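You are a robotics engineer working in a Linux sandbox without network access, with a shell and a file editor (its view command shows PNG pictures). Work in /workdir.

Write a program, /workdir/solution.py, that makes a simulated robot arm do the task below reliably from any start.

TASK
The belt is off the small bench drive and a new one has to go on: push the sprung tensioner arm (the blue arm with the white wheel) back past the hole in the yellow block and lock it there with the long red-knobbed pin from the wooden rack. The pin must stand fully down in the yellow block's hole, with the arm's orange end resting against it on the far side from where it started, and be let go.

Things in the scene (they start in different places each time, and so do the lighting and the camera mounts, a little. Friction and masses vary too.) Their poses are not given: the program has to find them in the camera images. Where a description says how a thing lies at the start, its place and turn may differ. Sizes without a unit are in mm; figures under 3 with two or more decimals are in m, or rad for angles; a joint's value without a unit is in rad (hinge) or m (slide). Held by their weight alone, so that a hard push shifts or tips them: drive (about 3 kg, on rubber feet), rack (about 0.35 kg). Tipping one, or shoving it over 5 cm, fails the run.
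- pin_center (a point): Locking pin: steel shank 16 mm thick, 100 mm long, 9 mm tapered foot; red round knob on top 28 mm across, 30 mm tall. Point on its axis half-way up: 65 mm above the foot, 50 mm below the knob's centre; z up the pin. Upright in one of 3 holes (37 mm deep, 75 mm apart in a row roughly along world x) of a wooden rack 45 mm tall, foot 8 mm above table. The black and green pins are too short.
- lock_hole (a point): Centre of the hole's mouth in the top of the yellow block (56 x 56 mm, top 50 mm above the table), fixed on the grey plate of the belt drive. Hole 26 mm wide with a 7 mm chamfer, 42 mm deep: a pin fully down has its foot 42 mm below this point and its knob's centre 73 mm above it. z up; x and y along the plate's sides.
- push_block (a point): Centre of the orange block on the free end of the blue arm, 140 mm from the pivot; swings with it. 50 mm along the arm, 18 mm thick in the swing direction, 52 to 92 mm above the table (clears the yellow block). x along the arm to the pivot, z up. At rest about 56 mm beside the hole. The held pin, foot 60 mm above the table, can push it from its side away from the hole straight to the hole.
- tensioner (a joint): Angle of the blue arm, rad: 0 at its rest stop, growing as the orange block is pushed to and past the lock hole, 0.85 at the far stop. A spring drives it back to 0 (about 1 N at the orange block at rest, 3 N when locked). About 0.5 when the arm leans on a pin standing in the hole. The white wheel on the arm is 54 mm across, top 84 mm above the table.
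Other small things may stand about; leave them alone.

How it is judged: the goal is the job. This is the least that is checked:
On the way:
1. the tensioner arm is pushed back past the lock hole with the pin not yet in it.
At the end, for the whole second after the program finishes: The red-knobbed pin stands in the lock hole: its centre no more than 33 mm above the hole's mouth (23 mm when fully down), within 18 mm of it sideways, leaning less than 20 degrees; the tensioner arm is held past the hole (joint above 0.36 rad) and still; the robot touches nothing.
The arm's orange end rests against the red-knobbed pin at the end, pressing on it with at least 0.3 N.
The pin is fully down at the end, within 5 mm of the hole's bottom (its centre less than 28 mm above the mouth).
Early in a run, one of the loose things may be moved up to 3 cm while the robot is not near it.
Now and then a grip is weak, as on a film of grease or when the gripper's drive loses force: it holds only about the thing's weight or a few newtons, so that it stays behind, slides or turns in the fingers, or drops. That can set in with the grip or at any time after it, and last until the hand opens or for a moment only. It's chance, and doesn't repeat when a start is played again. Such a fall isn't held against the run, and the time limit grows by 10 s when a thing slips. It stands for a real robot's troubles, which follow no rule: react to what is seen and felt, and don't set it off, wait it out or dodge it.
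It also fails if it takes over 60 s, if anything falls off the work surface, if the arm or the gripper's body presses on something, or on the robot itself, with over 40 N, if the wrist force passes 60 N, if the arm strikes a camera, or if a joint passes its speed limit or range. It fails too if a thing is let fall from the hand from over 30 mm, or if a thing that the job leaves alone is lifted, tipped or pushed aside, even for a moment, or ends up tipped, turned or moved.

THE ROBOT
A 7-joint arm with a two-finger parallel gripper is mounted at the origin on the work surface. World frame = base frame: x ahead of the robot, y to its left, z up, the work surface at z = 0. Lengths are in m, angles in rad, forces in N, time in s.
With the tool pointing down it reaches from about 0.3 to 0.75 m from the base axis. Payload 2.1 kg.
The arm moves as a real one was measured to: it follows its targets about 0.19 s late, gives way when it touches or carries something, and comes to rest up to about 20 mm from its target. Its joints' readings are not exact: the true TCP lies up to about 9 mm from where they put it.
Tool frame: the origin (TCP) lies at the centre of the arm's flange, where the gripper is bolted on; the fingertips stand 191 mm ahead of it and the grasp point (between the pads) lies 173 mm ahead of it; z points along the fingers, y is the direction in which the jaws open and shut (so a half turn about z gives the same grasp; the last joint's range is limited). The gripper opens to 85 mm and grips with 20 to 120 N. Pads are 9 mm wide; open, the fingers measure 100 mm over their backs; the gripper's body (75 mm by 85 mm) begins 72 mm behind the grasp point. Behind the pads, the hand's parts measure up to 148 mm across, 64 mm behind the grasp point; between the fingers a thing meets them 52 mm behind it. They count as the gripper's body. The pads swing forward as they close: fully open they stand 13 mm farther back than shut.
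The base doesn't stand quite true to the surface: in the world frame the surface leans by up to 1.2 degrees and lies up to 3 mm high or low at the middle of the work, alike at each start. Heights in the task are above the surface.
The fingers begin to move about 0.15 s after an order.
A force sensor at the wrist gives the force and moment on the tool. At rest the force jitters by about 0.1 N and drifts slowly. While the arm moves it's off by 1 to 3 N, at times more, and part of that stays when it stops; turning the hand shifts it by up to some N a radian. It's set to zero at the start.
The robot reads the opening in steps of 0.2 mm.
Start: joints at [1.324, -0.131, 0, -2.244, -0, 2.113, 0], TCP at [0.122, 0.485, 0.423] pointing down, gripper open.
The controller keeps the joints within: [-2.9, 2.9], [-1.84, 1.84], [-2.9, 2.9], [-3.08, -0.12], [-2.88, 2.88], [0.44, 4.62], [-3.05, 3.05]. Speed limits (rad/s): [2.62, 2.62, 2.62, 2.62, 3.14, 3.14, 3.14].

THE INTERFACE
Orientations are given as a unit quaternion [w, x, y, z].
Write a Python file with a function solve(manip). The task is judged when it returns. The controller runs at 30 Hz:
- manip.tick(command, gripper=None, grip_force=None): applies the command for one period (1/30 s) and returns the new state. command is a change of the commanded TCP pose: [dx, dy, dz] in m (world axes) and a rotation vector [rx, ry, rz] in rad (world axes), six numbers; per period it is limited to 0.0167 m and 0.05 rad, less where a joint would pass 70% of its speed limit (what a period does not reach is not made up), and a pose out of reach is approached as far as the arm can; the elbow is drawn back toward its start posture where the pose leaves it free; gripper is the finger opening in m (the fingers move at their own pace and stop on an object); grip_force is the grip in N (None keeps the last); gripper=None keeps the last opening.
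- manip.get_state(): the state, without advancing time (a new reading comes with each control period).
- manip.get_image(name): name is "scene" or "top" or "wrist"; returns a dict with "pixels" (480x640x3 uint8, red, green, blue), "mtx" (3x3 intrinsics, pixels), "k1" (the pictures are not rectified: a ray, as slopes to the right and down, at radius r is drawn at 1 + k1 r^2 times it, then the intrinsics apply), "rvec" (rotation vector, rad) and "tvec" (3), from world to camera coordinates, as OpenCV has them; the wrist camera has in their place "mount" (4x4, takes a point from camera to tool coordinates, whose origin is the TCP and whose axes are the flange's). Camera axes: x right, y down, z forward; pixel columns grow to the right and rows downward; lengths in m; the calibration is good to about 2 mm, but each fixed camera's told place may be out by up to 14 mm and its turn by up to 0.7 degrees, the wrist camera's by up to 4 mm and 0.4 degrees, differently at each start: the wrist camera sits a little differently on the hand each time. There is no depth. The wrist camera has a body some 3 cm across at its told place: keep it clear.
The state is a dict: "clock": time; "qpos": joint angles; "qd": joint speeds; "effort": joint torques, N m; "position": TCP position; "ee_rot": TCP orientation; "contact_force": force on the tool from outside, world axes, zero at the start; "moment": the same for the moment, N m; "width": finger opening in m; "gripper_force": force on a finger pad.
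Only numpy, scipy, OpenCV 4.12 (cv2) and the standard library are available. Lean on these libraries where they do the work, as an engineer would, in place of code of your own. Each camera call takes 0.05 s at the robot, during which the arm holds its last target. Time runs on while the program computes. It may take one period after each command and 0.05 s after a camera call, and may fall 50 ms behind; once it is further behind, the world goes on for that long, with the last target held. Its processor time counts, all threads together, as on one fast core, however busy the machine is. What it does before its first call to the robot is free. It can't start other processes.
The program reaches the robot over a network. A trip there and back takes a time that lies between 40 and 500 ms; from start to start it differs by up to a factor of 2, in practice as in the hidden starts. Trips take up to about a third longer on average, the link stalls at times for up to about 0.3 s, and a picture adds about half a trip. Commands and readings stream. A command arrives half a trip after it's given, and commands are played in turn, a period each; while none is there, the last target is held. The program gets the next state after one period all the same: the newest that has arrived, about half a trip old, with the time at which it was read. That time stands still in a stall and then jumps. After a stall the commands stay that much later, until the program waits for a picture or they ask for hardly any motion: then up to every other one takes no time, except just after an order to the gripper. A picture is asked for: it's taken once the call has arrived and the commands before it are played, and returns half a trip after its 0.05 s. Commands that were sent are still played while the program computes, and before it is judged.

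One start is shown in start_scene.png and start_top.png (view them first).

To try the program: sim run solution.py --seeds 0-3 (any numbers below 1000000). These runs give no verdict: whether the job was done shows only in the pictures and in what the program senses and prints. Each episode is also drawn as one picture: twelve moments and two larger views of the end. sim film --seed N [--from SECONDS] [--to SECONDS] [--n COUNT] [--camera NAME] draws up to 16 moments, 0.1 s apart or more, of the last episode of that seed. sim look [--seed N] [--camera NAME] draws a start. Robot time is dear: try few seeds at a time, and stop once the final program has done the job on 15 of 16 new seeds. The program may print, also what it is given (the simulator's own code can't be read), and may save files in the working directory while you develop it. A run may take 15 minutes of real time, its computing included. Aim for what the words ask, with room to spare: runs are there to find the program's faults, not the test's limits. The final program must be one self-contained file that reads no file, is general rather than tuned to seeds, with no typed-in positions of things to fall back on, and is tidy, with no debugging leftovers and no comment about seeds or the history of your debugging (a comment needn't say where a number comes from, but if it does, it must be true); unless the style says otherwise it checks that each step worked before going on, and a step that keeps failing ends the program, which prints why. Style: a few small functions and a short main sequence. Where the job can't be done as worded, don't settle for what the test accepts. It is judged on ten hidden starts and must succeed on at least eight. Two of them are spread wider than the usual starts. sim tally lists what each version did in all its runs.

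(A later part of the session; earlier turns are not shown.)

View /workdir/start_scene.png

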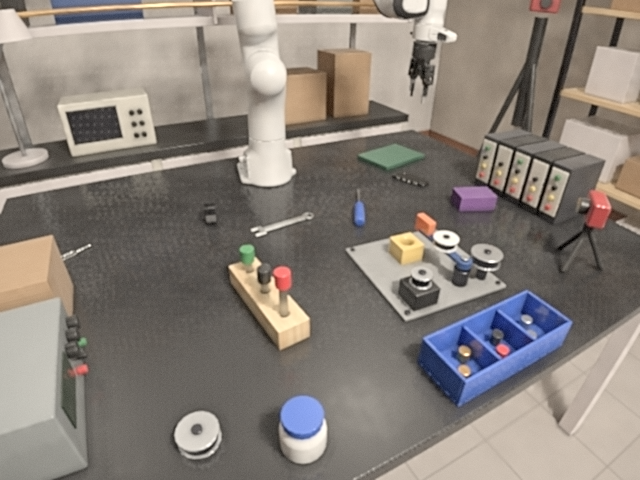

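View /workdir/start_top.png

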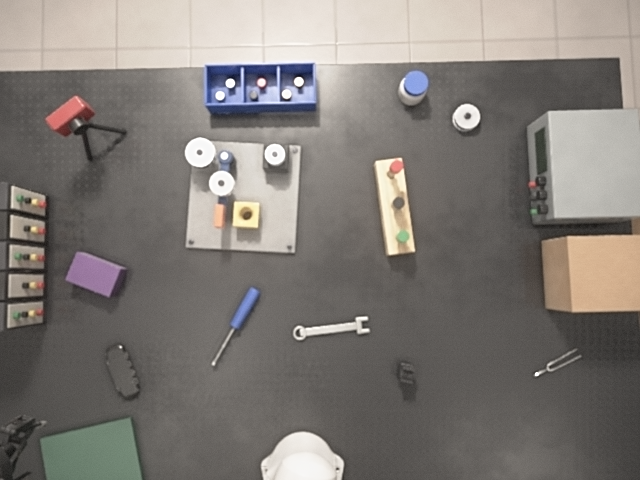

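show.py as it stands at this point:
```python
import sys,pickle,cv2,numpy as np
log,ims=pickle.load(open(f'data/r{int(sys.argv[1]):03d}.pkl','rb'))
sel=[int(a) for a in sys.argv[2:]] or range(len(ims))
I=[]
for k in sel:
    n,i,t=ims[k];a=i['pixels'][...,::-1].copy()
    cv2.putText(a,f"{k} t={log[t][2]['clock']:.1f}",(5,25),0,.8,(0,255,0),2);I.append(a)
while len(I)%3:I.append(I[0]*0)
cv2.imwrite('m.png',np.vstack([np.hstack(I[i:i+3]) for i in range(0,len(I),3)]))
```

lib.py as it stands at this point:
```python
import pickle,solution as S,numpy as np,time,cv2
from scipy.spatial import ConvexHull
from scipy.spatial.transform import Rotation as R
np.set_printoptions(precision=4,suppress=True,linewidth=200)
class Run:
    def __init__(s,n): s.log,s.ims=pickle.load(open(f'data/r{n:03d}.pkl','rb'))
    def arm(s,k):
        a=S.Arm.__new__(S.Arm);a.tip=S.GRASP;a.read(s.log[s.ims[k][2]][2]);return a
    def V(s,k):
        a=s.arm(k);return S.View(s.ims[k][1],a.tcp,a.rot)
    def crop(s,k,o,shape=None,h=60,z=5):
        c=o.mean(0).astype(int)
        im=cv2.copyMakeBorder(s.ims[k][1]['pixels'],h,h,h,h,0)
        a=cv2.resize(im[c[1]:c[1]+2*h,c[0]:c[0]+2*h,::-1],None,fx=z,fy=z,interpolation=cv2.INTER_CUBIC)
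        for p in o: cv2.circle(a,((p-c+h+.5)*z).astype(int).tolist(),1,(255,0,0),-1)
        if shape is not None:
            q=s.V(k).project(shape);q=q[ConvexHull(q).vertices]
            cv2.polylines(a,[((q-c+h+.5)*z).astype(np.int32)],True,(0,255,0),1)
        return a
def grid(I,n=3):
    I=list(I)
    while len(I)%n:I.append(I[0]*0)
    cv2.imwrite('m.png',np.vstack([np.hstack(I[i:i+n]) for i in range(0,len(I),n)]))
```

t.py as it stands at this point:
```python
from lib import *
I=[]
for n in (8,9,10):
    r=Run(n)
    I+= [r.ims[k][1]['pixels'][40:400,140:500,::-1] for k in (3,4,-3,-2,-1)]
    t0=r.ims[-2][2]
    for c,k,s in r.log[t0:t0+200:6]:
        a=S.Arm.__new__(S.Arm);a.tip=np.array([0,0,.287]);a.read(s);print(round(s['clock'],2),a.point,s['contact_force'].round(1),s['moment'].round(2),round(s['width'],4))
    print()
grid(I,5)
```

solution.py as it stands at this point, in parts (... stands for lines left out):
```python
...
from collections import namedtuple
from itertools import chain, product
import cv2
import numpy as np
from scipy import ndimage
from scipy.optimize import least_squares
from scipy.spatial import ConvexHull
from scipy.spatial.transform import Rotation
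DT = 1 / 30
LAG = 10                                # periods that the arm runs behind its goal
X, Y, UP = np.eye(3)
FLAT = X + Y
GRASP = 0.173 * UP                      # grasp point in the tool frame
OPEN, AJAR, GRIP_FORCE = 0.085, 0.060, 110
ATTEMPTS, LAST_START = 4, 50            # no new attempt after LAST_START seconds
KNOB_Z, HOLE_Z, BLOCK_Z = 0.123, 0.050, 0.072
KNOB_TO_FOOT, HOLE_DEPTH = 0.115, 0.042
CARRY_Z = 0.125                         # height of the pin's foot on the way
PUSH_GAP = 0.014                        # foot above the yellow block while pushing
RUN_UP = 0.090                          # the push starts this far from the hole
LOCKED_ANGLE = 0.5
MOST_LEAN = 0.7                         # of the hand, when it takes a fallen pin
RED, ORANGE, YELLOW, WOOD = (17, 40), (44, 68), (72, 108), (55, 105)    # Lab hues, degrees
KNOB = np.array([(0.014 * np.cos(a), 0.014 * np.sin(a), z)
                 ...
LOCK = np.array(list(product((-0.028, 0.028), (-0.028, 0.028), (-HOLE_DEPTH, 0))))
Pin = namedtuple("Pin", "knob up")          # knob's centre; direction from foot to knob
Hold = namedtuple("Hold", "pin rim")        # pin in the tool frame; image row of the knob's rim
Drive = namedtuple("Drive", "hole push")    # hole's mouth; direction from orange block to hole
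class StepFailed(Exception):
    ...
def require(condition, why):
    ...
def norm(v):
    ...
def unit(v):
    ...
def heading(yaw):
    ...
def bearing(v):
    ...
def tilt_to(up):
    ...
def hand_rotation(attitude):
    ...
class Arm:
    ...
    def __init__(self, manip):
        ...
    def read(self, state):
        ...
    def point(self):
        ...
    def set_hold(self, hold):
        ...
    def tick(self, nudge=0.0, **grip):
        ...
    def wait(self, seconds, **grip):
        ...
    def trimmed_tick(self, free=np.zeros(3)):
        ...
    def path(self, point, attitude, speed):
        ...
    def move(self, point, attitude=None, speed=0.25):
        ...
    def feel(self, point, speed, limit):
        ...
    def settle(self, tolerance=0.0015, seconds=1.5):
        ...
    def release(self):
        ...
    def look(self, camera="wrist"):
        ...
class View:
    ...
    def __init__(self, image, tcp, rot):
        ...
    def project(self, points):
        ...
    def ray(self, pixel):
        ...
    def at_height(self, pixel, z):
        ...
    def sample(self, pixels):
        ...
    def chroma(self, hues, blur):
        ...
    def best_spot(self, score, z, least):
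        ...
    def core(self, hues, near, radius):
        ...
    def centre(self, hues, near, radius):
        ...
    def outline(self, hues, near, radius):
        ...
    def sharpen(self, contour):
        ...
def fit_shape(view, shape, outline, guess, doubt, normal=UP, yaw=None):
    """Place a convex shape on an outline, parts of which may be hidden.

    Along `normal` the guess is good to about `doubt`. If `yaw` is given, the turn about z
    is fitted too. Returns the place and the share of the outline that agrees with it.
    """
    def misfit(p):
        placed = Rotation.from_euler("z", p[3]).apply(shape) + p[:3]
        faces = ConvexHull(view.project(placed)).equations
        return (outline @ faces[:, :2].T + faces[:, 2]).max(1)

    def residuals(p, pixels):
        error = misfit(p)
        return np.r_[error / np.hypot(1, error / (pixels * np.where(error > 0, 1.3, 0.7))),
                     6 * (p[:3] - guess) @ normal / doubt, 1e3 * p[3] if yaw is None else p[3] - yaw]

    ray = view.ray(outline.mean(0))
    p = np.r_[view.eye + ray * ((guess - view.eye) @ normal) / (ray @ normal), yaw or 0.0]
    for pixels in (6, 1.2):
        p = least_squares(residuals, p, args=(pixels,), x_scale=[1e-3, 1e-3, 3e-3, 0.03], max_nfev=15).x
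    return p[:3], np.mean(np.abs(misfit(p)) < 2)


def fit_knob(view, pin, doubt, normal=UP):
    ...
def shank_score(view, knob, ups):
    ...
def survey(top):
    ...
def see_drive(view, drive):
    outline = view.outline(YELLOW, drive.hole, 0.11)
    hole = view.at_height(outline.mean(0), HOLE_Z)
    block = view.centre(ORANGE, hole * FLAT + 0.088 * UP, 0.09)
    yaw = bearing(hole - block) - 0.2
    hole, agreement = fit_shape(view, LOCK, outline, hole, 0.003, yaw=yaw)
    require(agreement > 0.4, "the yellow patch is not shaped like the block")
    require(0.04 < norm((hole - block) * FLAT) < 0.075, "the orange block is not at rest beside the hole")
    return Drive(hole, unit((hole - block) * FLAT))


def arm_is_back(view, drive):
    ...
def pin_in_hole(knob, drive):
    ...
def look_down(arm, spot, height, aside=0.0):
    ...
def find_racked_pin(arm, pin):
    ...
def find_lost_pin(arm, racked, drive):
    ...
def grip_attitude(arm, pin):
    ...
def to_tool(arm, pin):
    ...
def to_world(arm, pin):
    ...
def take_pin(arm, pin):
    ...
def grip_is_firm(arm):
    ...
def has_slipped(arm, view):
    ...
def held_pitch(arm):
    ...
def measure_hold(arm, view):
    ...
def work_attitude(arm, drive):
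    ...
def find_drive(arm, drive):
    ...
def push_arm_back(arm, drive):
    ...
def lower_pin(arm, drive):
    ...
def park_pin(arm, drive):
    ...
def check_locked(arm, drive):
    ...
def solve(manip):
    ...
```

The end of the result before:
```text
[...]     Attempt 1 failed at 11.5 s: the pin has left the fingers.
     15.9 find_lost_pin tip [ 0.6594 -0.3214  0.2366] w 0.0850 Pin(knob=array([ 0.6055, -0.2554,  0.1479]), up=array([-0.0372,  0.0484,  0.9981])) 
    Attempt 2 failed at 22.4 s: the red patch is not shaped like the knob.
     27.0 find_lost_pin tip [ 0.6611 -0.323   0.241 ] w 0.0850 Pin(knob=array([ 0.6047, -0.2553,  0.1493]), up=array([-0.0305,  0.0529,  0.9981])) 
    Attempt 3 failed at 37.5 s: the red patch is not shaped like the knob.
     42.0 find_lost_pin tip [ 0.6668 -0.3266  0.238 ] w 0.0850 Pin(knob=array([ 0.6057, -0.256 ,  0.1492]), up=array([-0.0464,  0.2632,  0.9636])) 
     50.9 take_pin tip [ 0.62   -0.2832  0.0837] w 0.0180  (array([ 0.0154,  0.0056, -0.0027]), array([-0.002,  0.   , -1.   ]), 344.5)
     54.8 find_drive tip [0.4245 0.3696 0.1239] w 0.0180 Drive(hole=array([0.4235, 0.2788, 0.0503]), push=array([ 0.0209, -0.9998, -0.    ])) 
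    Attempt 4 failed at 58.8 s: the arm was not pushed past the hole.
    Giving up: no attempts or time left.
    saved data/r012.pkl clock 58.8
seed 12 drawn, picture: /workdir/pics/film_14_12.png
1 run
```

```bash
cd /workdir; python3 show.py 11; cp m.png m1.png; python3 show.py 12 3 4 5 6 7 8 9 10 11; cp m.png m2.png; sim film --seed 10 --from 14 --to 44 --n 16 --camera wrist
```

View /workdir/m1.png

View /workdir/m2.png

```text
picture: /workdir/pics/part_0_10.png
```

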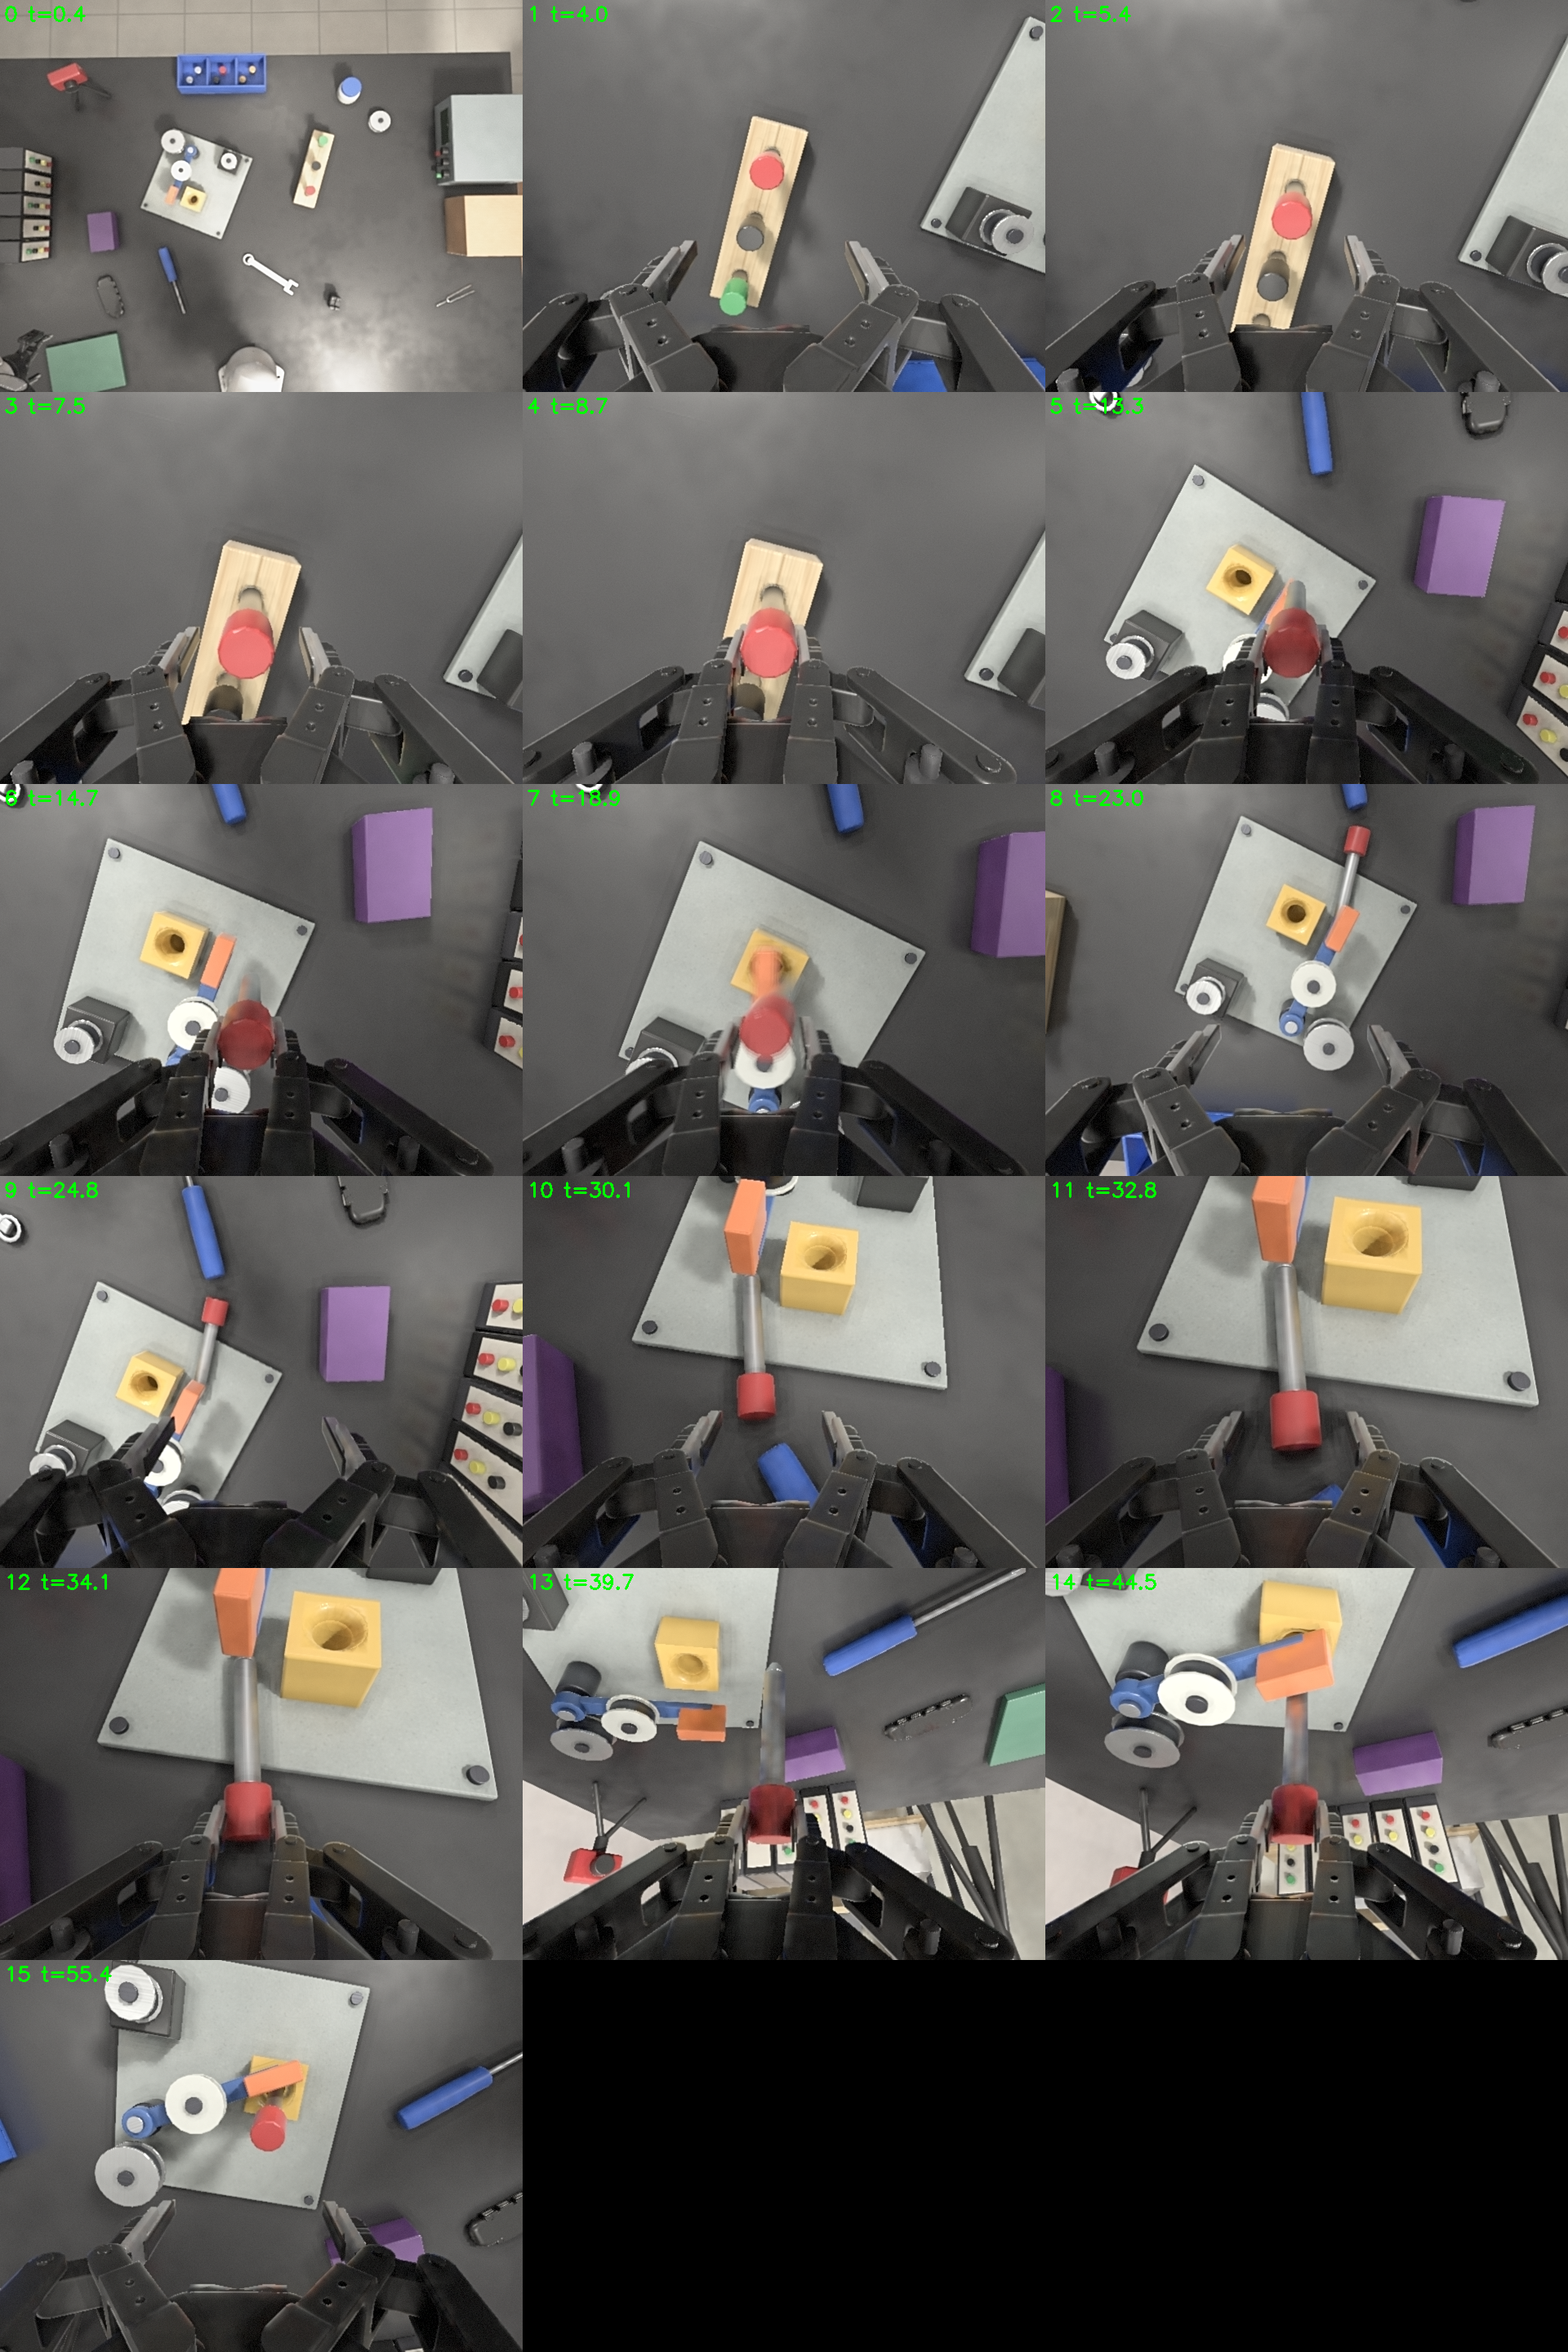

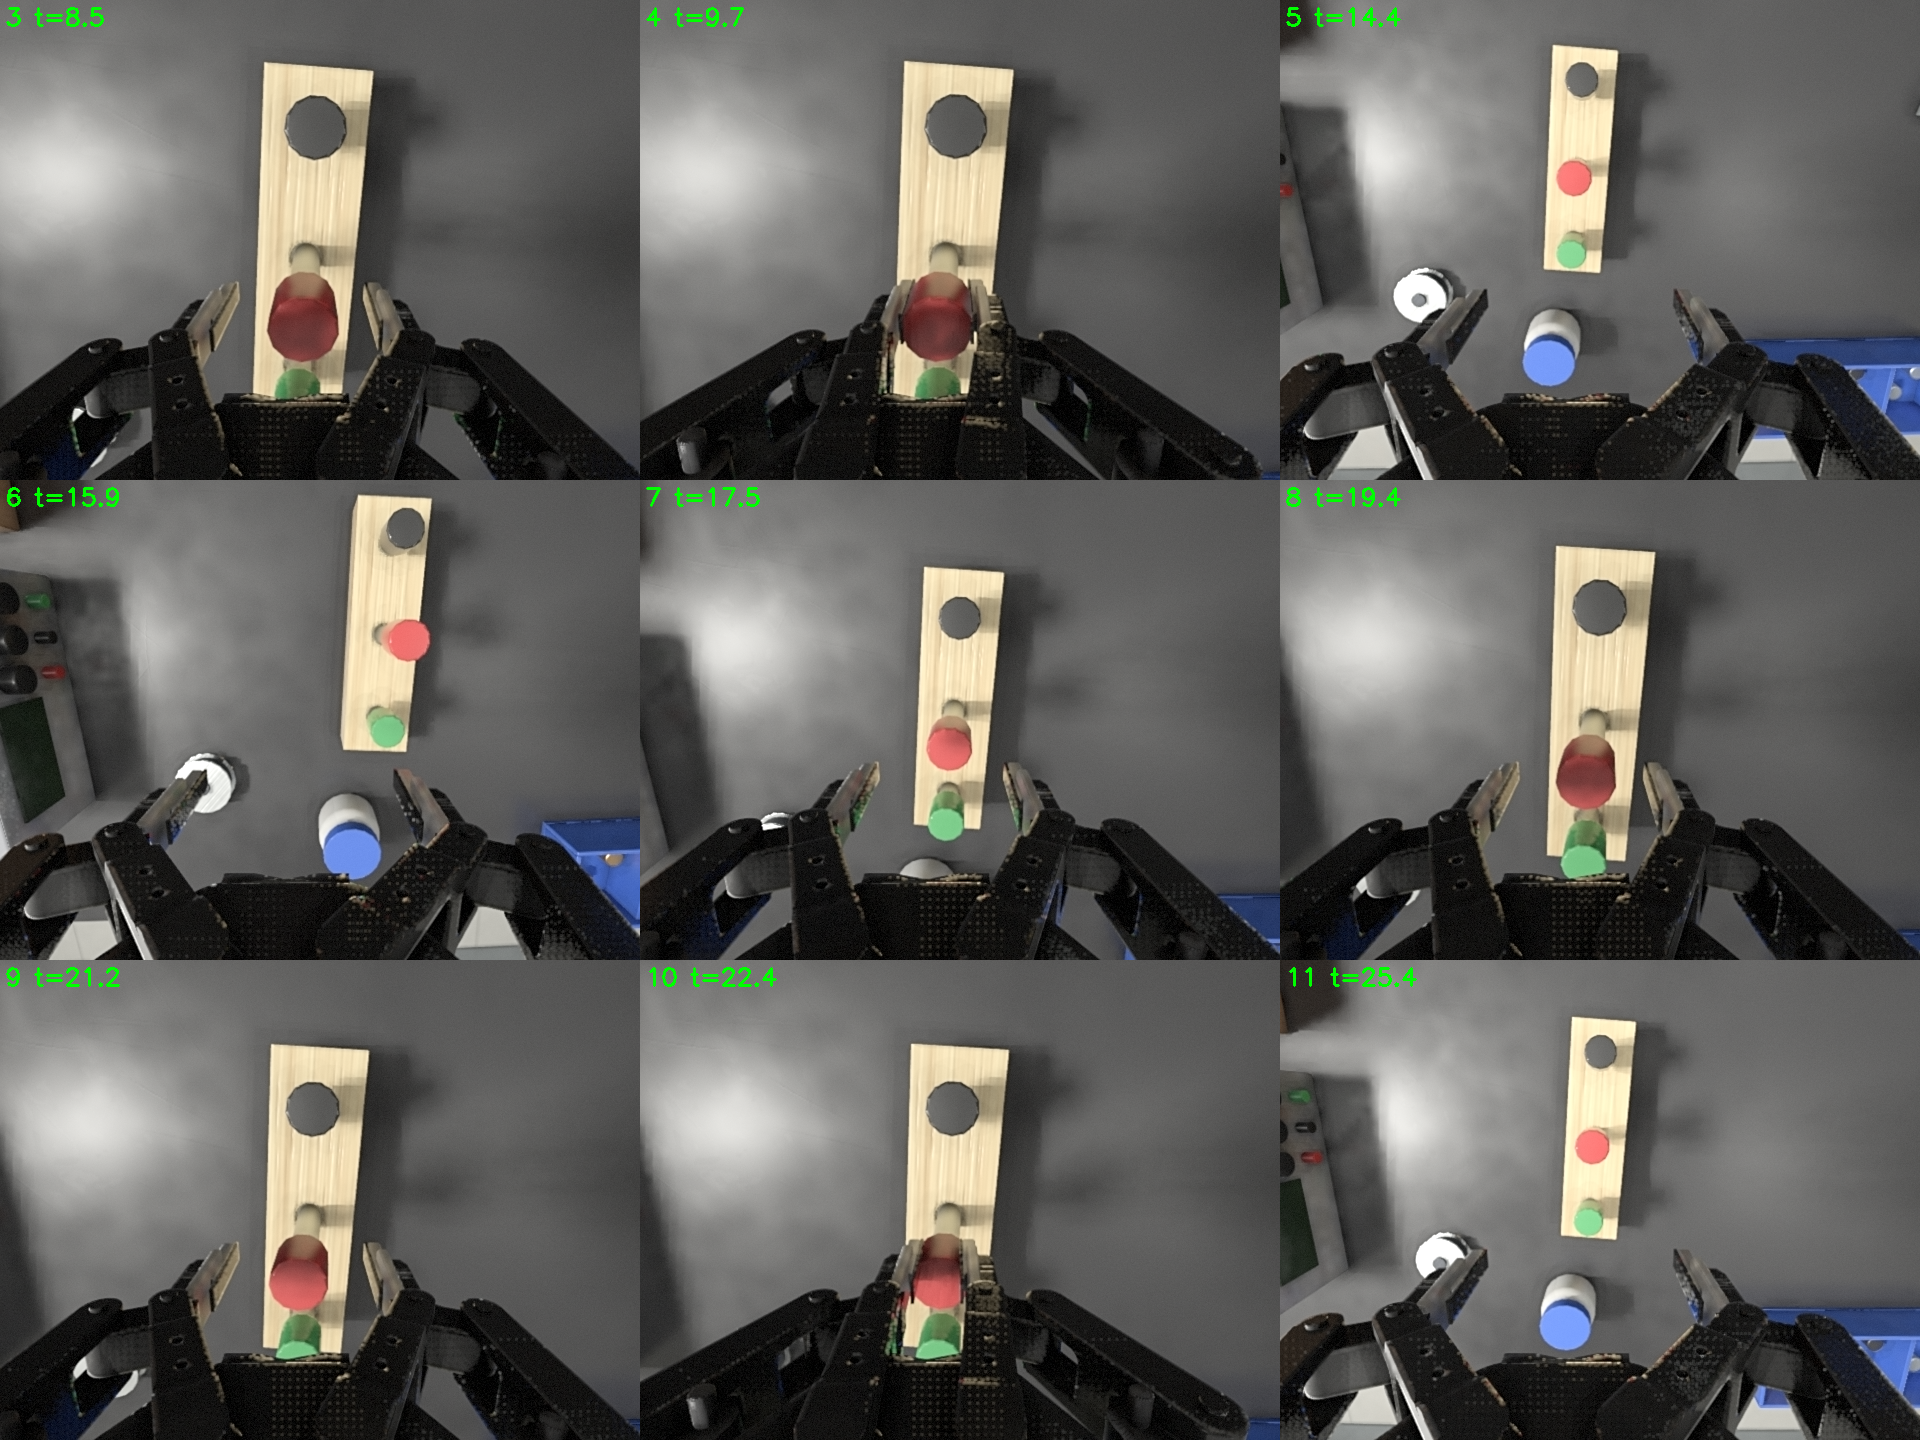

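View /workdir/pics/part_0_10.png

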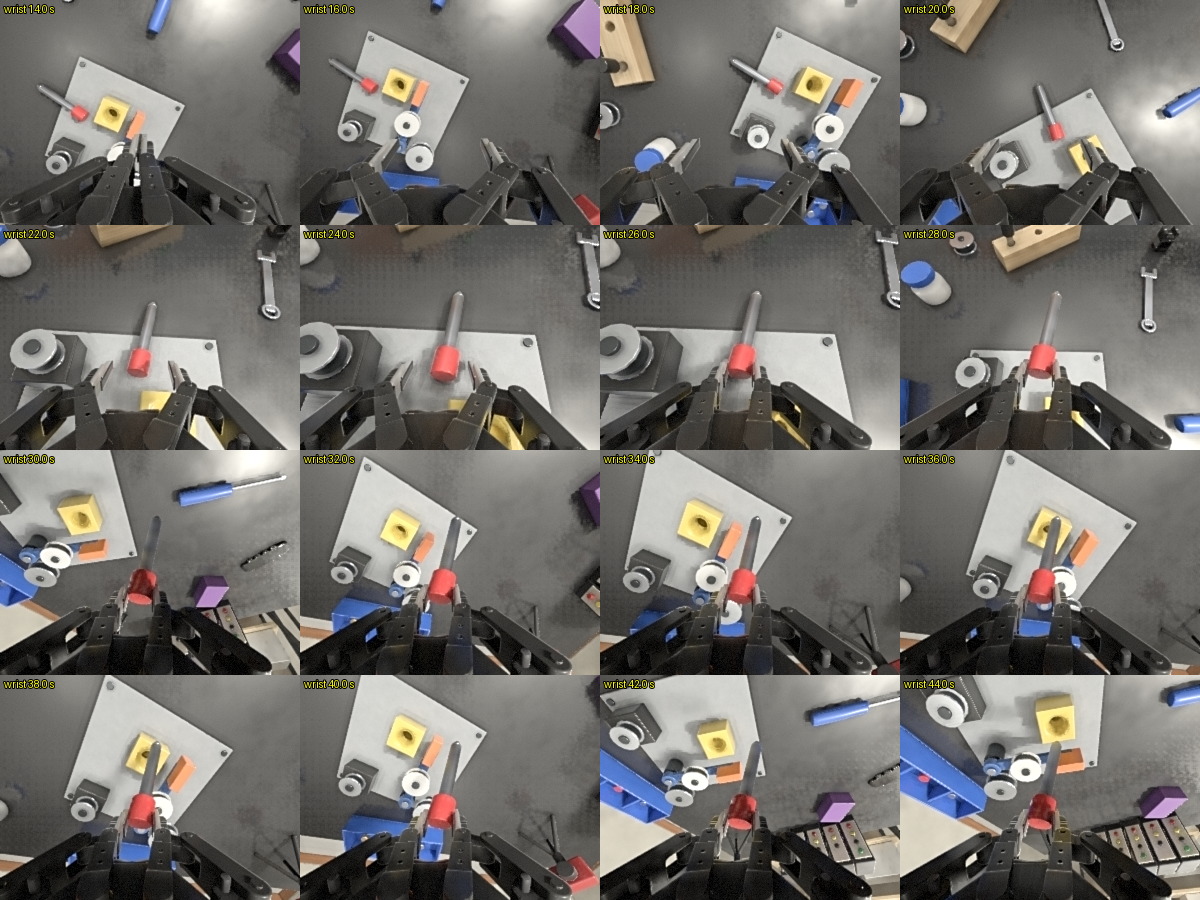

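```bash
cd /workdir; cat > t.py <<'E'
from lib import *
from scipy.optimize import least_squares
norm=S.norm
def fit(view, shape, outline, guess, doubt, W, ins, outs, stages, normal=S.UP):
    def misfit(p):
        faces = ConvexHull(view.project(shape+p)).equations
        return (outline @ faces[:, :2].T + faces[:, 2]).max(1)
    def residuals(p, pixels):
        e = misfit(p);c=pixels*np.where(e>0,outs,ins)
        return np.r_[np.sign(e)*c*np.sqrt(np.log1p((e/c)**2)), W*(p-guess)@normal/doubt]
    ray = view.ray(outline.mean(0))
    p = view.eye + ray * ((guess - view.eye) @ normal) / (ray @ normal)
    for px in stages: p = least_squares(residuals, p, args=(px,), x_scale=[1e-3, 1e-3, 3e-3], max_nfev=15).x
    return p,np.mean(np.abs(misfit(p))<2)
cases=[(n,k,None) for n in range(1,13) for k in (2,3)]+[(12,7,None),(12,8,None),(11,10,1),(11,11,1)]
I=[]
for n,k,ly in cases:
    r=Run(n);v=r.V(k);a=r.arm(k);up=np.array([-0.97,0.215,0.1132]) if ly else S.UP;z=.016 if ly else .123
    g=v.centre(S.RED,np.r_[(a.point+a.rot.apply([0,0,.02]))[:2],z],.05);o=v.outline(S.RED,g,.04);sh=S.tilt_to(up).apply(S.KNOB)
    print(n,k,end=' ')
    for par in ((2,.7,1.3,(4,1)),(2,.5,2,(4,1)),(1.5,1,1.5,(1.5,))):
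        res=[fit(v,sh,o,g+[0,0,d],.008,*par) for d in (-.02,0,.025)]
        print(np.array([p[2]*1000 for p,_ in res]).round(1),round(res[1][1],2),end=' | ')
    print();I.append(r.crop(k,o,sh+fit(v,sh,o,g,.008,2,.7,1.3,(4,1))[0],z=2))
grid(I,7)
E
python3 t.py
```

View /workdir/m.png

```text
1 2 [117.  117.7 118.7] 0.76 | [118.2 119.  120.3] 0.76 | [115.4 115.7 116. ] 0.81 | 
1 3 [118.8 119.  119.2] 0.86 | [119.5 119.8 120.2] 0.82 | [118.1 118.2 118.3] 0.87 | 
2 2 [116.8 119.2 121.6] 0.76 | [119.7 121.4 123.6] 0.72 | [114.  114.6 115.3] 0.78 | 
2 3 [118.9 119.1 119.5] 0.91 | [119.9 120.2 120.7] 0.9 | [118.4 118.4 118.5] 0.93 | 
3 2 [118.  119.2 120.7] 0.74 | [118.3 119.5 121.6] 0.74 | [117.  117.7 118.4] 0.74 | 
3 3 [122.9 123.3 123.7] 0.73 | [123.9 124.3 124.8] 0.74 | [122.1 122.2 122.4] 0.74 | 
4 2 [116.4 117.5 119.3] 0.99 | [118.5 120.1 122. ] 0.88 | [115.7 116.  116.4] 0.99 | 
4 3 [118.1 118.5 119.2] 0.92 | [119.8 120.2 120.7] 0.85 | [117.3 117.3 117.5] 0.98 | 
5 2 [116.4 118.  120.1] 0.72 | [117.5 119.2 122. ] 0.73 | [114.6 115.3 116.2] 0.74 | 
5 3 [120.4 120.6 121. ] 0.82 | [121.1 121.4 121.9] 0.81 | [119.7 119.8 120. ] 0.82 | 
6 2 [112.3 114.2 117.7] 0.87 | [116.2 119.2 122.7] 0.72 | [110.6 111.  111.6] 0.94 | 
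6 3 [117.3 117.6 118.1] 0.94 | [119.4 120.3 121.9] 0.86 | [116.9 117.  117.1] 0.95 | 
7 2 [121.5 122.2 123.4] 1.0 | [122.8 123.9 125.5] 0.96 | [121.4 121.6 121.9] 1.0 | 
7 3 [125.9 126.3 126.7] 1.0 | [127.3 127.6 127.9] 0.88 | [125.4 125.5 125.6] 1.0 | 
8 2 [117.1 119.3 122. ] 0.72 | [118.6 120.7 130.7] 0.74 | [115.2 116.3 117.6] 0.72 | 
8 3 [117.  117.5 118.2] 0.78 | [119.  119.9 121. ] 0.76 | [116.4 116.5 116.7] 0.78 | 
9 2 [118.  120.  122.5] 0.76 | [119.8 121.7 126.7] 0.75 | [116.  116.8 117.8] 0.76 | 
9 3 [121.1 121.4 121.8] 0.86 | [122.4 122.8 123.5] 0.83 | [120.6 120.7 120.8] 0.85 | 
10 2 [114.3 116.5 120.4] 0.87 | [118.9 121.6 126.4] 0.77 | [113.9 114.4 115. ] 0.87 | 
10 3 [122.6 122.9 123.2] 0.98 | [124.3 124.9 125.6] 0.92 | [122.5 122.5 122.6] 0.98 | 
11 2 [114.4 115.8 117.9] 0.85 | [115.7 117.4 119.9] 0.83 | [113.  113.5 114.2] 0.94 | 
11 3 [118.8 119.1 119.5] 0.96 | [120.3 120.7 121.2] 0.9 | [118.4 118.5 118.6] 0.98 | 
12 2 [120.2 121.6 123.3] 0.72 | [120.8 122.1 124.1] 0.72 | [118.7 119.5 120.4] 0.73 | 
12 3 [124.9 125.1 125.4] 0.81 | [125.4 125.6 125.9] 0.79 | [124.3 124.3 124.5] 0.81 | 
12 7 [118.2 120.9 124.5] 0.75 | [119.1 121.7 126.7] 0.75 | [116.8 118.3 119.9] 0.75 | 
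12 8 [122.7 123.2 123.9] 0.8 | [123.4 124.  124.8] 0.8 | [122.2 122.4 122.6] 0.81 | 
11 10 [ 4.3 17.5 23.9] 0.66 | [19.3 22.7 26.7] 0.61 | [1.2 2.2 3.6] 0.62 | 
11 11 [17.4 19.8 21.9] 0.59 | [21.6 22.7 24.2] 0.52 | [ 7.9 11.3 11.4] 0.54 |
```

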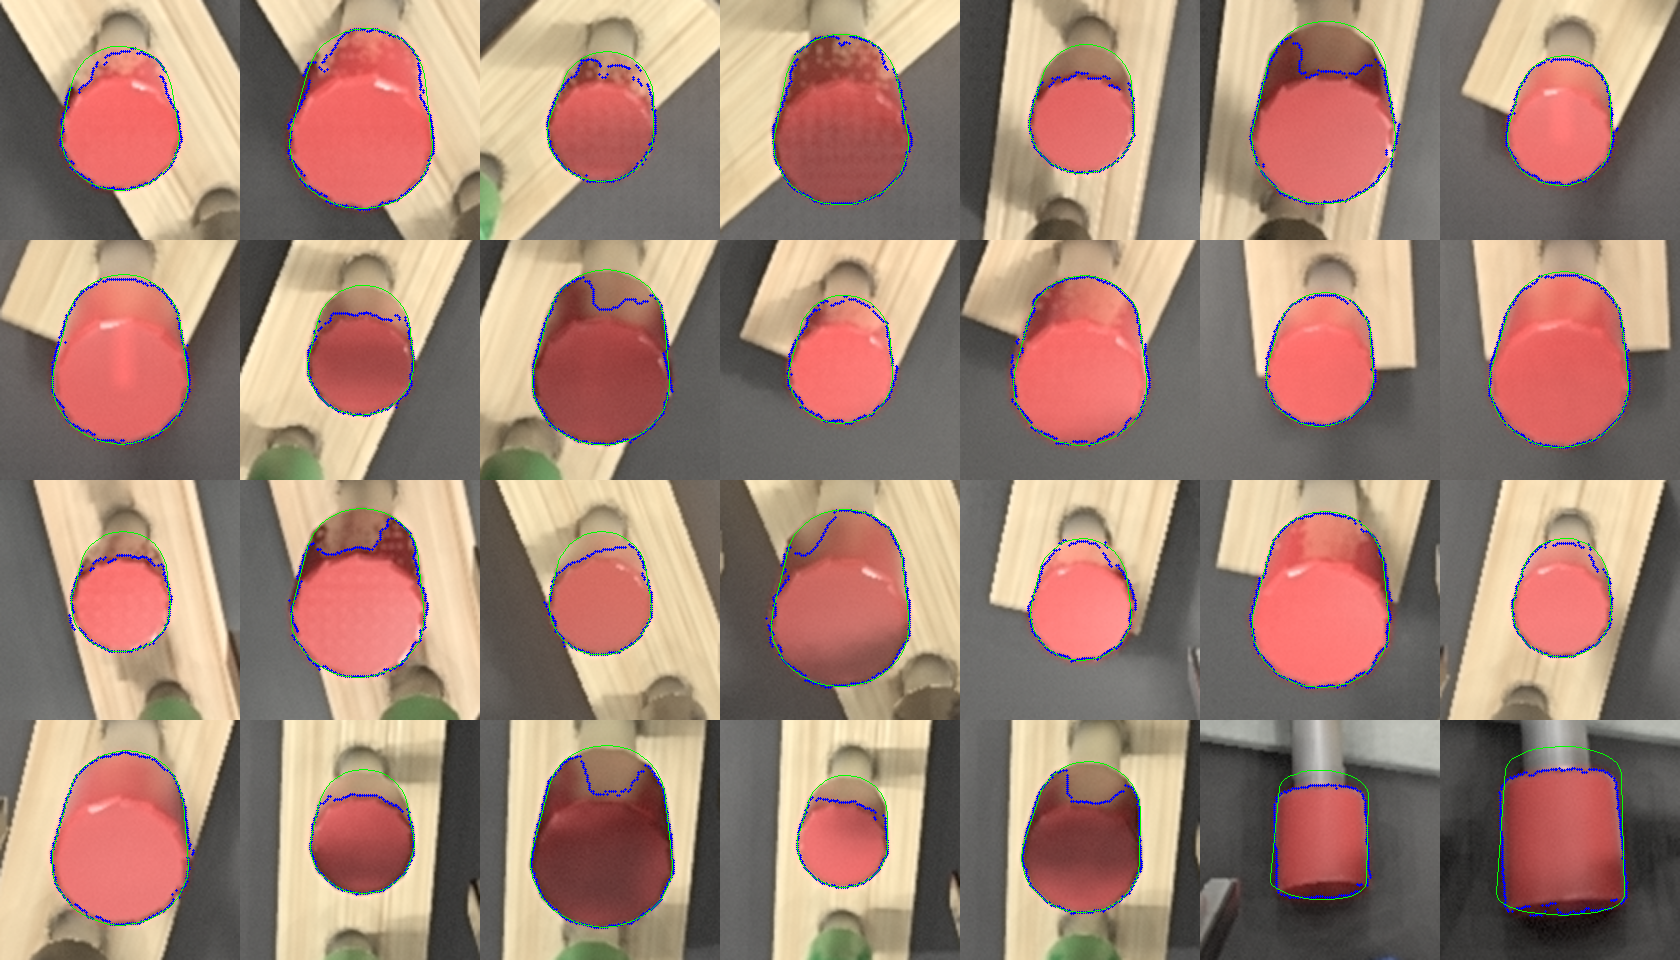

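```bash
cd /workdir; python3 - <<'E'
s=open('solution.py').read()
s=s.replace('''        return np.r_[error / np.hypot(1, error / (pixels * np.where(error > 0, 1.3, 0.7))),
                     6 * (p[:3] - guess) @ normal / doubt, 1e3 * p[3] if yaw is None else p[3] - yaw]
''','''        scale = pixels * np.where(error > 0, 1.7, 0.55)
        return np.r_[np.sign(error) * scale * np.sqrt(np.log1p((error / scale) ** 2)),
                     2 * (p[:3] - guess) @ normal / doubt, 1e3 * p[3] if yaw is None else p[3] - yaw]
''').replace("for pixels in (6, 1.2)","for pixels in (4, 1)").replace("outline, hole, 0.003, yaw","outline, hole, 0.001, yaw")
open('solution.py','w').write(s)
E
cat > t.py <<'E'
from lib import *
r=Run(11);I=[]
def draw(k,pin):
    v=r.V(k);c=v.project(pin.knob-.05*pin.up).astype(int);h=130
    im=r.ims[k][1]['pixels'];im=cv2.copyMakeBorder(im,h,h,h,h,0)[c[1]:c[1]+2*h,c[0]+50:c[0]+2*h-50,::-1];im=cv2.resize((255*(im/255.)**.7).astype(np.uint8),None,fx=3,fy=3)
    T=S.tilt_to(pin.up);f=lambda q:((q-c+[h-50,h]+.5)*3).astype(np.int32)
    sh=np.array([(rr*np.cos(a),rr*np.sin(a),z) for a in np.arange(32)*np.pi/16 for rr,z in((.008,-.015),(.008,-.106),(.004,-.115))])
    for x in (S.KNOB,sh):
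        q=v.project(T.apply(x)+pin.knob);cv2.polylines(im,[f(q[ConvexHull(q).vertices])],True,(0,255,0),1)
    for p in f(v.outline(S.RED,pin.knob,.04)): cv2.circle(im,p.tolist(),1,(255,0,0),-1)
    I.append(im)
pin=S.Pin(np.array([.4134,.2611,.0178]),S.unit(np.array([-.97,.215,-.01])))
for k in (10,11,12):
    pin,_=S.fit_knob(r.V(k),pin,.008);print(pin);draw(k,pin)
a=r.arm(12);held=S.to_tool(a,pin);print(held)
for k in (13,14): draw(k,S.to_world(r.arm(k),held))
grid(I,5)
E
python3 t.py
```

View /workdir/m.png

```text
Pin(knob=array([0.4019, 0.2666, 0.0208]), up=array([-0.9763,  0.2164, -0.0101]))
Pin(knob=array([0.3984, 0.2668, 0.0217]), up=array([-0.9763,  0.2164, -0.0101]))
Pin(knob=array([0.4054, 0.2698, 0.0089]), up=array([-0.9763,  0.2164, -0.0101]))
Pin(knob=array([ 0.0053, -0.0001,  0.1869]), up=array([ 0.7708,  0.0087, -0.637 ]))
```

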